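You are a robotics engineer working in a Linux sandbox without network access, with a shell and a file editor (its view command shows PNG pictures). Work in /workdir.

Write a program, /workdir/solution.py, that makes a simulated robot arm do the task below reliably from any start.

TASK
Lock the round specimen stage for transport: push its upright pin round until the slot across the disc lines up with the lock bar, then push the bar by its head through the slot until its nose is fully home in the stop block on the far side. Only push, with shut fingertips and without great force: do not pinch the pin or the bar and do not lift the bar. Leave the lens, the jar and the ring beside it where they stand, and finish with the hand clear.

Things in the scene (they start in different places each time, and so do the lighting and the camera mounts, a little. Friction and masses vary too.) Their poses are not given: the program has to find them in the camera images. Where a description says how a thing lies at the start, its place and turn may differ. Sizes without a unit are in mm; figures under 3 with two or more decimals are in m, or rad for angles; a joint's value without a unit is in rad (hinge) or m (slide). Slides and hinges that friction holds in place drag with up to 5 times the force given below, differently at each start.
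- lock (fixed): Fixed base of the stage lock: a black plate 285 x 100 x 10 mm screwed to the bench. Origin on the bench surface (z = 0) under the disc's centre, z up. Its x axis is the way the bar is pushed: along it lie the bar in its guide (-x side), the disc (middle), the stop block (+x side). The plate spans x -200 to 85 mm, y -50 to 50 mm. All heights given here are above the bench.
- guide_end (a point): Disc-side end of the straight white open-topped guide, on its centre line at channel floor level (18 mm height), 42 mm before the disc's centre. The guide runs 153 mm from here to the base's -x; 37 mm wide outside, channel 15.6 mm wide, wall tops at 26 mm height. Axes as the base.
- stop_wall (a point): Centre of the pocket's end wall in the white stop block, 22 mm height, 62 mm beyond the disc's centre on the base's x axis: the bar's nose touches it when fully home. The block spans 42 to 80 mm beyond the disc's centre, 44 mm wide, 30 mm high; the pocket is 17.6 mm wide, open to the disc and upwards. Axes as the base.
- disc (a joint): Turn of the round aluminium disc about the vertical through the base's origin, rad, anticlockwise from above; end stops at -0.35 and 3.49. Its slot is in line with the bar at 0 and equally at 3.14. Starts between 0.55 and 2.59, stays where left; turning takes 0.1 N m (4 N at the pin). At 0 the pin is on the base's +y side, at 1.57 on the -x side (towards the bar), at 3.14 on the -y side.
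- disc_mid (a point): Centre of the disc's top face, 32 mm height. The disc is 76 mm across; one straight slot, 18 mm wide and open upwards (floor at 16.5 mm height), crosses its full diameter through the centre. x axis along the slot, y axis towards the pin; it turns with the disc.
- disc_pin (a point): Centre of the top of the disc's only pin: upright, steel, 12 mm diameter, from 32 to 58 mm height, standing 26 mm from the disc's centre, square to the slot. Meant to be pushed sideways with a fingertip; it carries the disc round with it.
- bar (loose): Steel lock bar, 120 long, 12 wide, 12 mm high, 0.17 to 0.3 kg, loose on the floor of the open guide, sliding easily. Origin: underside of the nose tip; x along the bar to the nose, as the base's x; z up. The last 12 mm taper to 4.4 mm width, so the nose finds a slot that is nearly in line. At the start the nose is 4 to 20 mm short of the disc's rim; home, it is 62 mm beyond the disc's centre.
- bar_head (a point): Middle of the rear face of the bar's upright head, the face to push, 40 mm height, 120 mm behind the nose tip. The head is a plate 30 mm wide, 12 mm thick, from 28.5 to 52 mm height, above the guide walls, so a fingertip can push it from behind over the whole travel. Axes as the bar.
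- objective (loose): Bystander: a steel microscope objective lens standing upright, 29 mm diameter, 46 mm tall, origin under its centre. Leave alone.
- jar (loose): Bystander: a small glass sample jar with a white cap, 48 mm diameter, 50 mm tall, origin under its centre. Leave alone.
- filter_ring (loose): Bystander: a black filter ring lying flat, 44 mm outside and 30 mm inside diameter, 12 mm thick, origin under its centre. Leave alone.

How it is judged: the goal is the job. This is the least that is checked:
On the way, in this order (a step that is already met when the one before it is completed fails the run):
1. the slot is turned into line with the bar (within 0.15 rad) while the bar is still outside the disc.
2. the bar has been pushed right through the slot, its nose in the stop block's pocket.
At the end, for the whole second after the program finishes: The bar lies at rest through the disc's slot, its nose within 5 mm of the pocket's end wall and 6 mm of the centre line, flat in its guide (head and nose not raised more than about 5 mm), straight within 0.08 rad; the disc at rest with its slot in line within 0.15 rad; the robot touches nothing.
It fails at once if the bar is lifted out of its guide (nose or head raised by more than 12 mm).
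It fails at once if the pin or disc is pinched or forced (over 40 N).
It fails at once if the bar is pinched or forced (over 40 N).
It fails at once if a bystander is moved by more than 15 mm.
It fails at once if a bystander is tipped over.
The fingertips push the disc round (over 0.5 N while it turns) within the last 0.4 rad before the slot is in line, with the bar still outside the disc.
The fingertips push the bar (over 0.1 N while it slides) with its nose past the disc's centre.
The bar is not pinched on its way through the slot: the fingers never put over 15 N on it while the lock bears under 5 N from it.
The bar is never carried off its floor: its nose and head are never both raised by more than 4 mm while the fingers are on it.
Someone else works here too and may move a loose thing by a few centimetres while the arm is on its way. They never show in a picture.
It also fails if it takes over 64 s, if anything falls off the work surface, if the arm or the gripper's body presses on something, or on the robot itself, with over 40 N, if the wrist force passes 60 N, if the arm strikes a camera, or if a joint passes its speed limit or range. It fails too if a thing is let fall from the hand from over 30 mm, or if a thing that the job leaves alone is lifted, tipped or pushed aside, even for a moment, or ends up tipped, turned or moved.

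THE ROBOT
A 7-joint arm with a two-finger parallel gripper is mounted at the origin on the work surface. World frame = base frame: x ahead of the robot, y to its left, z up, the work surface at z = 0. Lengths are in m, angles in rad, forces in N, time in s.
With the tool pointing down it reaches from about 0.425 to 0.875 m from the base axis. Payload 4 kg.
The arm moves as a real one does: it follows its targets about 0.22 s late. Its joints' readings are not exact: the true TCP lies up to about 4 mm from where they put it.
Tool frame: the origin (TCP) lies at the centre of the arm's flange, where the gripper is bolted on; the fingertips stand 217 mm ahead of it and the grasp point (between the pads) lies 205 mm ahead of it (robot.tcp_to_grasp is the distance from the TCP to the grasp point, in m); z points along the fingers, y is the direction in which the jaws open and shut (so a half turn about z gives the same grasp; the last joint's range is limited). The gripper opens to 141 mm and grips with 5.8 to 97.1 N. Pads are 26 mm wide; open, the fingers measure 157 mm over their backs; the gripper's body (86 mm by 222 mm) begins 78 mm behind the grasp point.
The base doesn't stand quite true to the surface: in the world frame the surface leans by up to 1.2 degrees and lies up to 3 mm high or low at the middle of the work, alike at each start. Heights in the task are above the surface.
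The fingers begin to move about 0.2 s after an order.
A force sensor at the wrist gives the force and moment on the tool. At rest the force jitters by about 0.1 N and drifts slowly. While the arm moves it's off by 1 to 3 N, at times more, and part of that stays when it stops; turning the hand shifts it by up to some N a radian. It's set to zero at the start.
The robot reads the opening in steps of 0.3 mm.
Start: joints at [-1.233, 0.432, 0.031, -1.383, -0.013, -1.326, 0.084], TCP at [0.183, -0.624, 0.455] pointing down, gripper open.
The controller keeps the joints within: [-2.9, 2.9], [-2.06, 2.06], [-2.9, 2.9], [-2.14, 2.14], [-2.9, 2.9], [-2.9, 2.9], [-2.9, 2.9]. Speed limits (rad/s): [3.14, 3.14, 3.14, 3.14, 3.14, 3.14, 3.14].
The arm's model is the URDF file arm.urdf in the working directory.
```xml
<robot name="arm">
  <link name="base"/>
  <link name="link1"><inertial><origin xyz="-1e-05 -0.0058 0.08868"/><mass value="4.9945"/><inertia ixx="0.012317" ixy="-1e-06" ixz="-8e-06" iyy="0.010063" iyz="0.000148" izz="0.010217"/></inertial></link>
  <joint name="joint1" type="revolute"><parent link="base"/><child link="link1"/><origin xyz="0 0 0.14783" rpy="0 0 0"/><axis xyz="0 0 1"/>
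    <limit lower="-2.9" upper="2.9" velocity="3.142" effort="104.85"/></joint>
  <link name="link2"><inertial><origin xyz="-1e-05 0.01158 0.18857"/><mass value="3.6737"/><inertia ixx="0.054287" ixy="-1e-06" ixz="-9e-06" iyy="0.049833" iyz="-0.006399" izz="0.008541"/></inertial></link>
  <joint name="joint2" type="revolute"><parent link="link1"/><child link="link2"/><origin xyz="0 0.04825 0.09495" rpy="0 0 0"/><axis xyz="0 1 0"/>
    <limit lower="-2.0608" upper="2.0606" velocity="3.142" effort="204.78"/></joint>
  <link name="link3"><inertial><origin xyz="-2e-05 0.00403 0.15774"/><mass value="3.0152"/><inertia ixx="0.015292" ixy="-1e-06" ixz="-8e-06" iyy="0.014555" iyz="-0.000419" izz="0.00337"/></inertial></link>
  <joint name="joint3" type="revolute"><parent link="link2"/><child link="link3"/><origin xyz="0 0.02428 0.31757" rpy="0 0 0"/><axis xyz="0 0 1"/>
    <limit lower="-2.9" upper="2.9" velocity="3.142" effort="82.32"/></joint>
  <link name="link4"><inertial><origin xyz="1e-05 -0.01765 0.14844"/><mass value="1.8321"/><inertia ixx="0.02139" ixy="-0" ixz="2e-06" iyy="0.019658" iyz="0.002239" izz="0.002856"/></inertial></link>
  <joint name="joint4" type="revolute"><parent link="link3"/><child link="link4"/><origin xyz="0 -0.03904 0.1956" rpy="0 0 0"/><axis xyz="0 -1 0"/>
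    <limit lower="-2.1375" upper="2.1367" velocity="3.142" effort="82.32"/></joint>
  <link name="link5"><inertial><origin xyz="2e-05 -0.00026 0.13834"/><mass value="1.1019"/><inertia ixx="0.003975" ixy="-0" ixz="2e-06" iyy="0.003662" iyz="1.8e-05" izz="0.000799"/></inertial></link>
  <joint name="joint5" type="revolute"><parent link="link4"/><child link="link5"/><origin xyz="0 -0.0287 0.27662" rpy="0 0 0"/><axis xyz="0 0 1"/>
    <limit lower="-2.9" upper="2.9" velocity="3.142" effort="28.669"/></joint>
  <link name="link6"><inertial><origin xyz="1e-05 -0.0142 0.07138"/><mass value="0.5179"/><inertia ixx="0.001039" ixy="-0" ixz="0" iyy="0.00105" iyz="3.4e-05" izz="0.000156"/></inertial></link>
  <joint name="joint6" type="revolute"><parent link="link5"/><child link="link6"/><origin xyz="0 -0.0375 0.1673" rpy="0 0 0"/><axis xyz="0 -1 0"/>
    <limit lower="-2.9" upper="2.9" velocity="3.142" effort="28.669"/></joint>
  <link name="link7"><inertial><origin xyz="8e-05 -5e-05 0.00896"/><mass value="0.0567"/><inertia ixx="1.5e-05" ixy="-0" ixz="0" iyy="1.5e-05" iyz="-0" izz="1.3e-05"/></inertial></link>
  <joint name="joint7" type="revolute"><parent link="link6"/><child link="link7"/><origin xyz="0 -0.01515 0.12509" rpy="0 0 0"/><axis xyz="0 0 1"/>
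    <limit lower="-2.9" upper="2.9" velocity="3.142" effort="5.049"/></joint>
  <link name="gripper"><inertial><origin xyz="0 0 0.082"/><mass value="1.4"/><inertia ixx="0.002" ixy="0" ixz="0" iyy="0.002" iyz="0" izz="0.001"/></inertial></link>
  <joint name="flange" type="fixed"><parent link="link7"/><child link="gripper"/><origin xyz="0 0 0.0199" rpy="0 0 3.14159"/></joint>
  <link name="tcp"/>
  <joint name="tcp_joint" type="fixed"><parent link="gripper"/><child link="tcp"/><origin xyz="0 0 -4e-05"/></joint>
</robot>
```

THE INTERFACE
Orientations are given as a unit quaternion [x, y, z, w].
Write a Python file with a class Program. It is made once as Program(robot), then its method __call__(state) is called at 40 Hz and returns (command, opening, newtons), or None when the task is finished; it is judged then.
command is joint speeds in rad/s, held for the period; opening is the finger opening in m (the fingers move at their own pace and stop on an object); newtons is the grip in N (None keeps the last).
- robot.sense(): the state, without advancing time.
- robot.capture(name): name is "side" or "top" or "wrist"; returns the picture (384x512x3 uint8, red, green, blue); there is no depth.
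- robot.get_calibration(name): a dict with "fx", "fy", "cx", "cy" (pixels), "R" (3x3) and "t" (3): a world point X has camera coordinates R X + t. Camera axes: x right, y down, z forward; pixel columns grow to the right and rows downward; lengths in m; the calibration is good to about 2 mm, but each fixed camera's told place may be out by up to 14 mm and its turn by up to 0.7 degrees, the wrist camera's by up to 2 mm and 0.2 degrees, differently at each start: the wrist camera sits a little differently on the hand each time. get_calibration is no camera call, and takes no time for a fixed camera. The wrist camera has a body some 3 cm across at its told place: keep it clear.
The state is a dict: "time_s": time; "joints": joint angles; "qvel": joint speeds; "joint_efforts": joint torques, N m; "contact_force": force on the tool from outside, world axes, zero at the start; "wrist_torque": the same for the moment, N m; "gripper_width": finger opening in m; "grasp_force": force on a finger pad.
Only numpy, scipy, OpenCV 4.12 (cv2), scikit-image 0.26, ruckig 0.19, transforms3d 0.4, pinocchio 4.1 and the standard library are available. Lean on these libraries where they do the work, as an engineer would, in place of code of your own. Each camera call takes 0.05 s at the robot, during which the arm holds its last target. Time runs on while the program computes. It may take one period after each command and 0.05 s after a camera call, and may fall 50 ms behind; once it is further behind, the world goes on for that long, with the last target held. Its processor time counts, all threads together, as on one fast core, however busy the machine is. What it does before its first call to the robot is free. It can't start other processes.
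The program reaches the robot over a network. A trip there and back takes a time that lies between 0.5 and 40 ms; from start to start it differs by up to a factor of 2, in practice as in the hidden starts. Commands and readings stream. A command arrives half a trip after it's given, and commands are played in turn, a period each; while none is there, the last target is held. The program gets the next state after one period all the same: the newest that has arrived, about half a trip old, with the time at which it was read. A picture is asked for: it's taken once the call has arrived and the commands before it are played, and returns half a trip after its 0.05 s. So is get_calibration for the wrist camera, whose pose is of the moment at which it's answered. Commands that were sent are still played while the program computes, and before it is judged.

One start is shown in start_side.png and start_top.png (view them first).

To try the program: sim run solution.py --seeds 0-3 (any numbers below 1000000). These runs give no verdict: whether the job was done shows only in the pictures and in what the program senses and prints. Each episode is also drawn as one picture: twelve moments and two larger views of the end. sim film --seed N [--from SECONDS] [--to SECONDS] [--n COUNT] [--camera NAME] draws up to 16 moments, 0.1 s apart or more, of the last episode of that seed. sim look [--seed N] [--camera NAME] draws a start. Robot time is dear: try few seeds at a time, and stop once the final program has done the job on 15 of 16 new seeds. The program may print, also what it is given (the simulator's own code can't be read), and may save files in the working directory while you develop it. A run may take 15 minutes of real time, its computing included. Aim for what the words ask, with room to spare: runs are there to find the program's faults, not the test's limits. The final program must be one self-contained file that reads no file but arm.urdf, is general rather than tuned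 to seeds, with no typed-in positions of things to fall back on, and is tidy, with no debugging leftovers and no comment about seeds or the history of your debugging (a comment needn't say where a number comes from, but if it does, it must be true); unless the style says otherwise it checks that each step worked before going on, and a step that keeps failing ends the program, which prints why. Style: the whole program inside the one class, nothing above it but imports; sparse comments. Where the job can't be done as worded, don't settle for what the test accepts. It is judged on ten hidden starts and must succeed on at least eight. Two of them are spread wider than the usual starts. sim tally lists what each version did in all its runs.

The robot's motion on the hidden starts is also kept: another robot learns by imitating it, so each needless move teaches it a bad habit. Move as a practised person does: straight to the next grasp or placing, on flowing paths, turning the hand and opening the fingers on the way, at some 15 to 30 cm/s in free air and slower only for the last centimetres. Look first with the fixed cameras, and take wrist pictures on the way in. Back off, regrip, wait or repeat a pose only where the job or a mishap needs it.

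View /workdir/start_side.png

View /workdir/start_top.png

```bash
cd /workdir; ls -la; sim --help; nproc; python -V; cat arm.urdf | head -5
```

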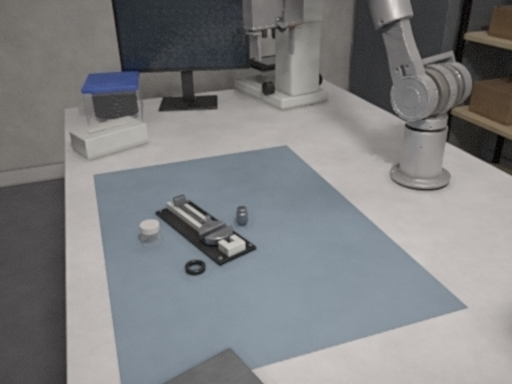

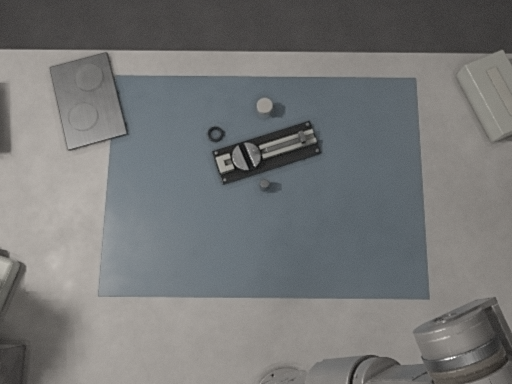

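```text
total 476
drwxr-xr-x  3 agent agent   4096 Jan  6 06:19 .
drwxr-xr-x 23 root  root    4096 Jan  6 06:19 ..
-rw-r--r--  1 agent agent   3472 Jan  1  1970 arm.urdf
drwxr-xr-x  2 agent agent   4096 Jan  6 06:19 pics
-rw-r--r--  1 agent agent 232239 Jan  1  1970 start_side.png
-rw-r--r--  1 agent agent 234166 Jan  1  1970 start_top.png
usage: sim [-h] {run,look,film,tally} ...

positional arguments:
  {run,look,film,tally}

options:
  -h, --help            show this help message and exit
4
Python 3.13.15
<robot name="arm">
  <link name="base"/>
  <link name="link1"><inertial><origin xyz="-1e-05 -0.0058 0.08868"/><mass value="4.9945"/><inertia ixx="0.012317" ixy="-1e-06" ixz="-8e-06" iyy="0.010063" iyz="0.000148" izz="0.010217"/></inertial></link>
  <joint name="joint1" type="revolute"><parent link="base"/><child link="link1"/><origin xyz="0 0 0.14783" rpy="0 0 0"/><axis xyz="0 0 1"/>
    <limit lower="-2.9" upper="2.9" velocity="3.142" effort="104.85"/></joint>
```

```bash
cd /workdir; for c in run look film tally; do sim $c --help; done; ls pics; for s in 0 1 2 3; do sim look --seed $s; done; sim look --seed 0 --camera wrist; ls pics
```

```text
usage: sim run [-h] [--seeds SEEDS] [--film] program

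positional arguments:
  program

options:
  -h, --help     show this help message and exit
  --seeds SEEDS
  --film
usage: sim look [-h] [--seed SEED] [--camera CAMERA]

options:
  -h, --help       show this help message and exit
  --seed SEED
  --camera CAMERA
usage: sim film [-h] [--seed SEED] [--from START] [--to STOP] [--n N]
                [--camera CAMERA]

options:
  -h, --help       show this help message and exit
  --seed SEED
  --from START
  --to STOP
  --n N
  --camera CAMERA
usage: sim tally [-h] [program]

positional arguments:
  program

options:
  -h, --help  show this help message and exit
picture: /workdir/pics/look_1.png
picture: /workdir/pics/look_2.png
picture: /workdir/pics/look_3.png
picture: /workdir/pics/look_4.png
picture: /workdir/pics/look_5.png
look_1.png
look_2.png
look_3.png
look_4.png
look_5.png
```

View /workdir/pics/look_1.png

View /workdir/pics/look_2.png

View /workdir/pics/look_5.png

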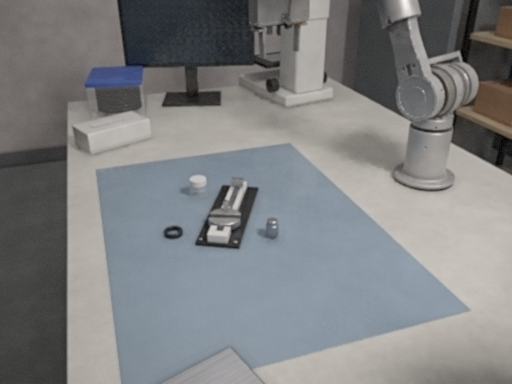

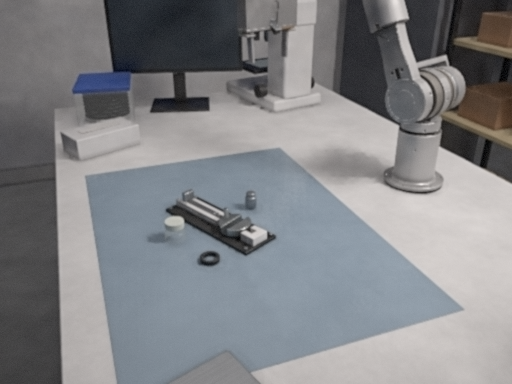

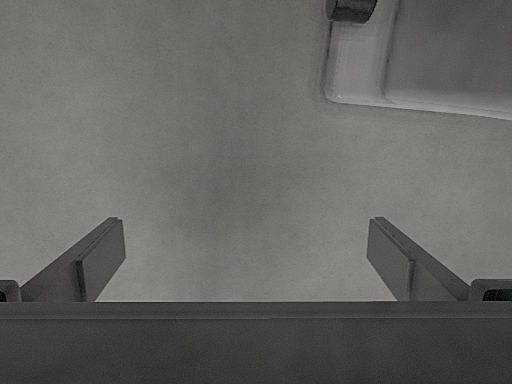

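```bash
cd /workdir; for s in $(seq 0 15); do sim look --seed $s --camera top; done >/dev/null; python -c "
import cv2,numpy as np
ims=[cv2.imread(f'pics/look_{i}.png') for i in range(6,22)]
print(ims[0].shape)
cv2.imwrite('m.png',np.vstack([np.hstack([i[40:320,70:460] for i in ims[r*4:r*4+4]]) for r in range(4)]))"
```

View /workdir/m.png

```text
(384, 512, 3)
```

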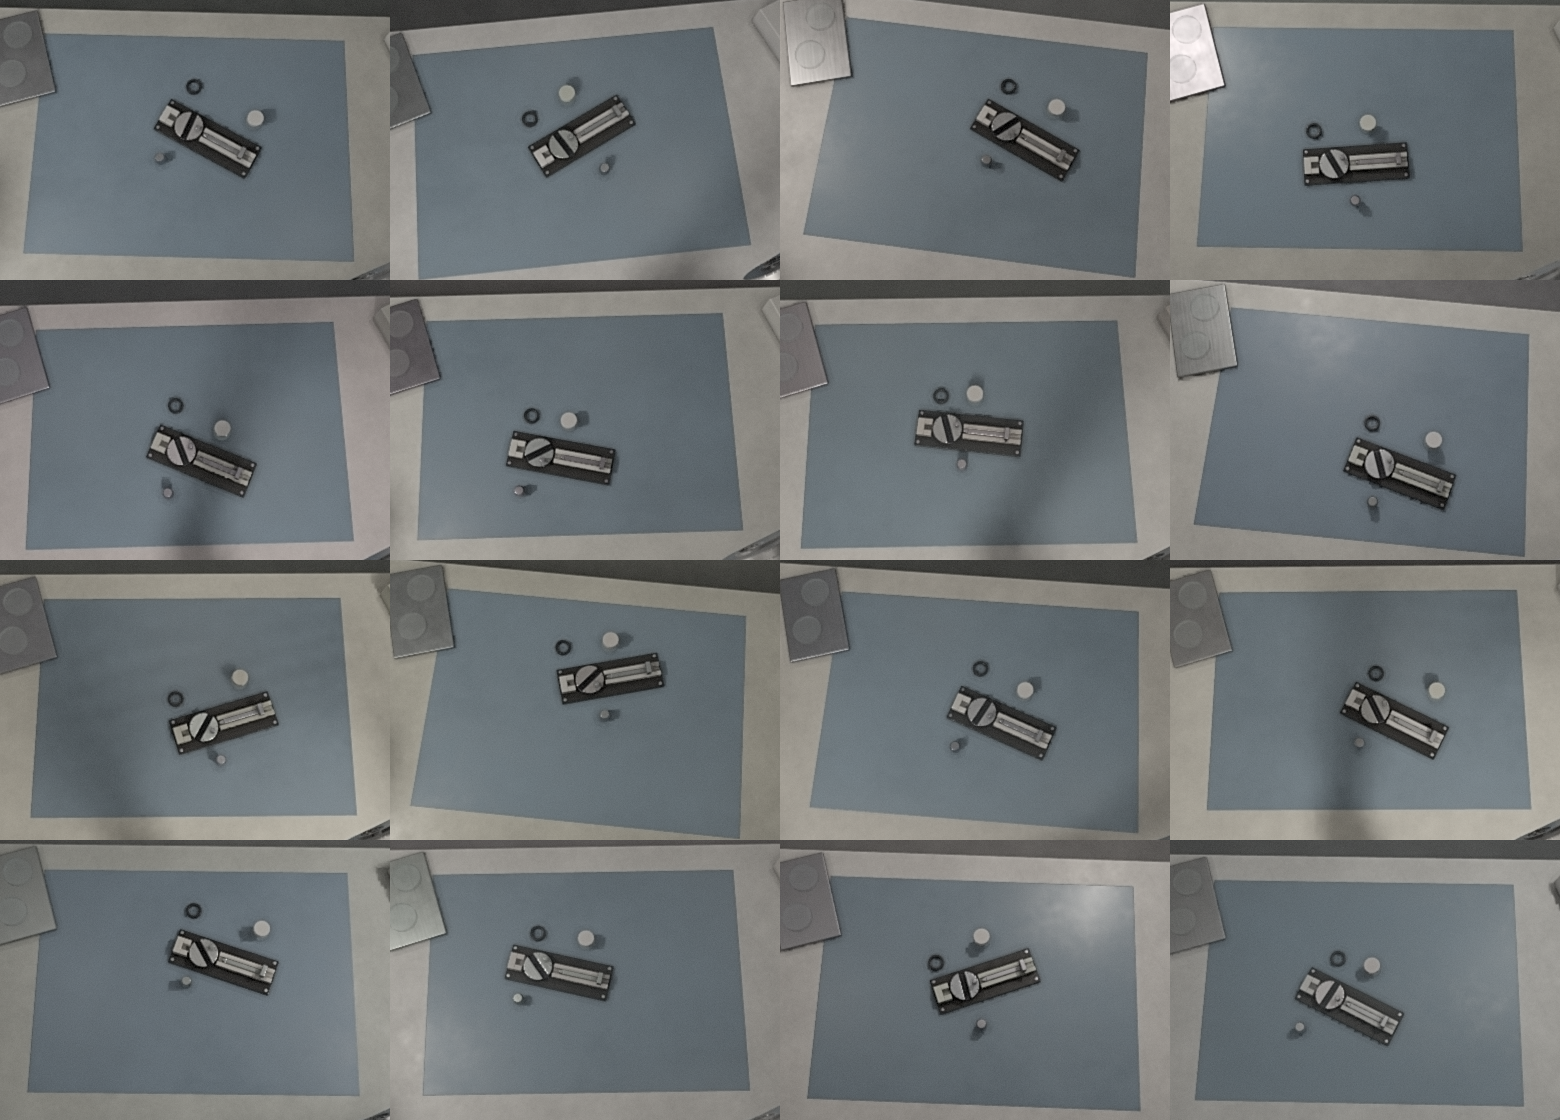

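```bash
cd /workdir; mkdir -p d; cat > p0.py <<'E'
import numpy as np, pickle, cv2
class Program:
    def __init__(s, robot):
        s.r=robot; s.n=0; s.d={}
        print([a for a in dir(robot) if not a.startswith('_')], robot.tcp_to_grasp)
        for c in ('top','side','wrist'):
            s.d[c]=(robot.capture(c),robot.get_calibration(c)); print(c,s.d[c][1])
        print(robot.sense())
    def __call__(s,st):
        s.n+=1
        if s.n%8==0: print(st['time_s'],st['gripper_width'],st['grasp_force'])
        if s.n>90:
            s.d['shut']=(s.r.capture('wrist'),s.r.get_calibration('wrist')); s.d['st']=st
            cv2.imwrite('d/shut.png',cv2.resize(s.d['shut'][0][...,::-1],None,fx=2,fy=2))
            pickle.dump(s.d,open('d/p0.pkl','wb')); return None
        return np.zeros(7),0.0,10
E
sim run p0.py --seeds 0
```

```text
seed 0: ran (3.95 s, 0.05 s of it while the program computed)
  peaks (forces smoothed over 0.04 s; joint_speed as a share of its limit): {'wrist_N': 0.6, 'joint_speed': 0.0}
  printed:
    ['MotionError', 'capture', 'get_calibration', 'sense', 'tcp_to_grasp'] 0.2053
    top {'fx': 489.77334005360683, 'fy': 489.77334005360683, 'cx': 266.2884870709181, 'cy': 191.27905217006523, 'R': array([[ 0.01514648, -0.9997754 ,  0.01482359],
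           [-0.97354529, -0.01812628, -0.22777403],
           [ 0.22799157, -0.01098146, -0.97360118]]), 't': array([0.03570856, 0.52354332, 1.21767505])}
    side {'fx': 486.8921590463621, 'fy': 486.8921590463621, 'cx': 250.31053994746097, 'cy': 192.24710063265493, 'R': array([[-0.94944664,  0.31355065, -0.01539706],
           [ 0.15779267,  0.43425408, -0.88686237],
           [-0.27139004, -0.84445804, -0.46177707]]), 't': array([ 0.48420405, -0.04978839,  1.35918335])}
    wrist {'fx': 364.30973368211875, 'fy': 364.30973368211875, 'cx': 247.97855519511035, 'cy': 186.41923504677982, 'R': array([[-0.95816721, -0.28620438, -0.00162744],
           [-0.27667477,  0.92477818,  0.26122097],
           [-0.07325756,  0.25074364, -0.96527766]]), 't': array([-0.00096707,  0.59173522,  0.6087014 ])}
    {'time_s': 0.2333, 'joints': array([-1.22974823,  0.43249255,  0.03419267, -1.38827381, -0.0132654 ,
           -1.32347789,  0.08600866]), 'qvel': array([-0.00361692,  0.00102671, -0.00383954, -0.00019931, -0.0041212 ,
            0.00131102,  0.00123624]), 'joint_efforts': array([ -0.40072122, -44.70895702,  -2.00563216,  14.67987896,
            -1.63215504,  -0.095617  ,   0.05441118]), 'contact_force': array([-0.91259305, -0.06796996, -0.26219029]), 'wrist_torque': array([9.38194276e-05, 6.48213442e-02, 1.22210033e-02]), 'grasp_force': 0.0, 'gripper_width': 0.14063}
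    0.4083 0.14063 0.0
    0.6083 0.125195 0.0
    0.8083 0.097069 0.0
    1.0083 0.0686 0.0
    1.2083 0.040131 0.0
    1.4083 0.011661999999999999 0.0
    1.6083 0.000343 0.0
    1.8083 0.000343 0.0
    2.0083 0.000343 0.0
    2.2083 0.000343 0.0
    2.4083 0.000343 0.0
seed 0 drawn, picture: /workdir/pics/film_1_0.png
1 run
```

View /workdir/d/shut.png

View /workdir/pics/film_1_0.png

```bash
cd /workdir; cat > k.py <<'E'
import pickle,numpy as np,pinocchio as pin,cv2
np.set_printoptions(precision=4,suppress=True)
d=pickle.load(open('d/p0.pkl','rb'))
m=pin.buildModelFromUrdf('arm.urdf');D=m.createData();f=m.getFrameId('tcp')
pin.framesForwardKinematics(m,D,d['st']['joints']);T=D.oMf[f];print(T)
c=d['shut'][1];C=pin.SE3(c['R'],c['t']).inverse();print(T.inverse()*C)
for n in('top','side'):
    c=d[n][1];print(-c['R'].T@c['t'])
c=d['shut'][1]
for p in ([0,0,.217],[.013,0,.217],[-.013,0,.217],[0,.008,.217]):
    x=c['R']@T.act(np.array(p))+c['t'];print(x,c['fx']*x[0]/x[2]+c['cx'],c['fx']*x[1]/x[2]+c['cy'])
cv2.imwrite('m.png',cv2.resize(d['top'][0][100:240,190:370,::-1],None,fx=6,fy=6,interpolation=cv2.INTER_CUBIC))
E
python k.py
```

View /workdir/m.png

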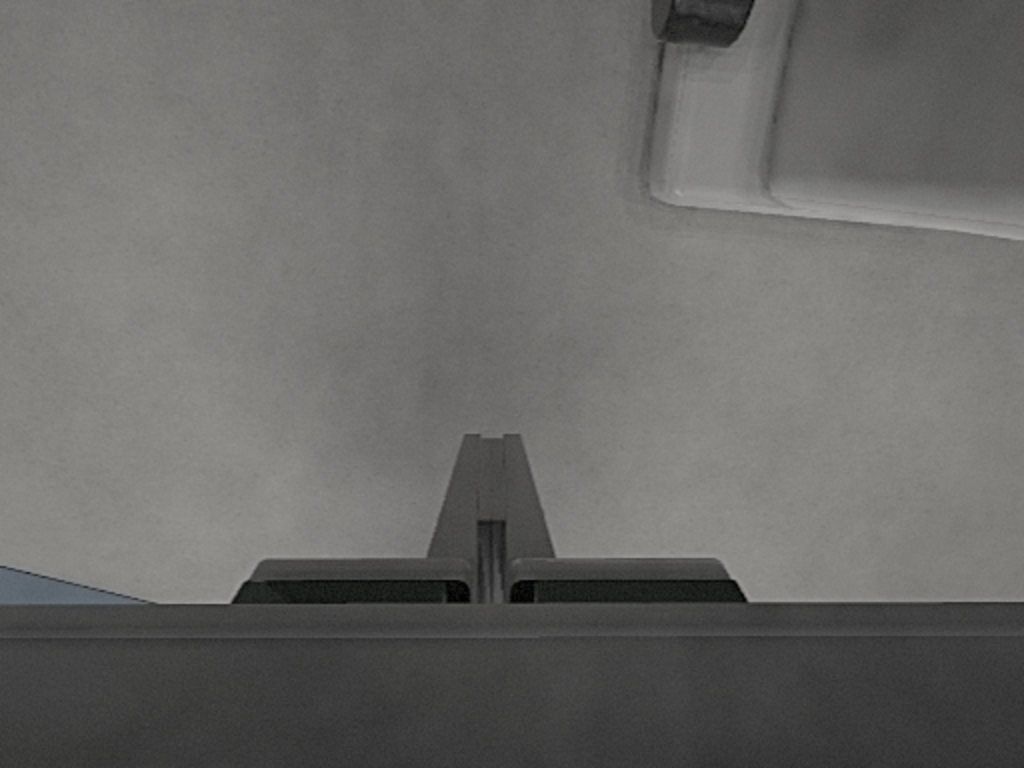

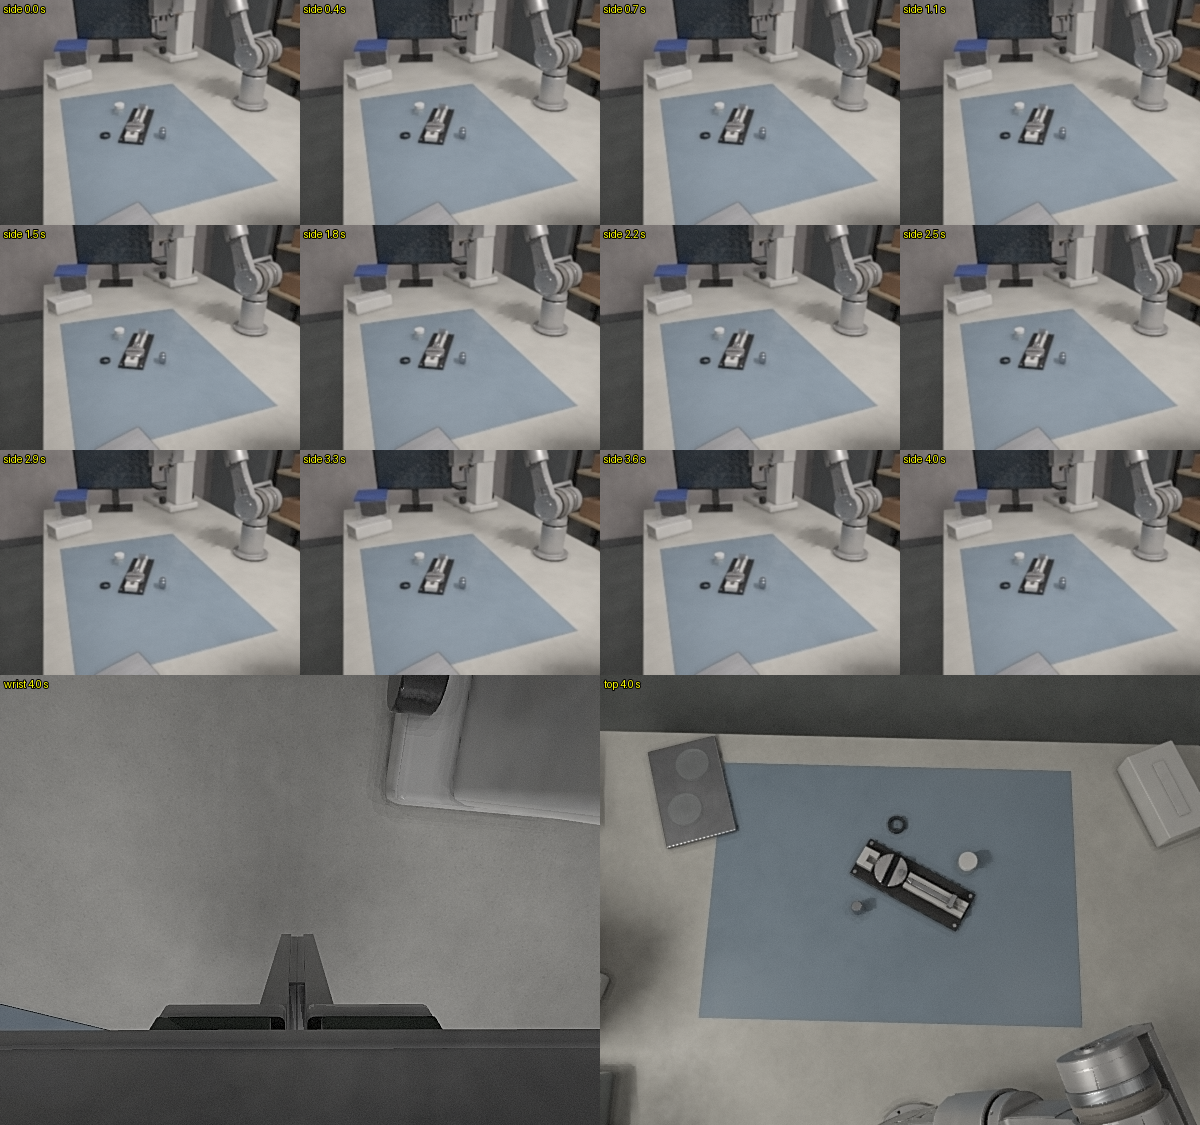

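```text
  R =
   0.285388   -0.958412 0.000531287
  -0.958409   -0.285386  0.00270798
-0.00244374 -0.00128202   -0.999996
  p =  0.186175 -0.622105  0.453009

  R =
 0.000903019    -0.965922    -0.258833
           1  0.000968664 -0.000126084
 0.000372509    -0.258833     0.965922
  p =  0.0808873 0.00192605  0.0198089

[0.2315 0.0586 1.3043]
[0.8365 1.0176 0.5909]
[-0.0019  0.0271  0.2114] 244.66018349837066 233.10113442594783
[-0.0019  0.0145  0.208 ] 244.62706997785617 211.86728004835769
[-0.0019  0.0396  0.2148] 244.69225944359493 253.66964962244927
[0.0061 0.0271 0.2114] 258.44627477203676 233.11471126624002
```

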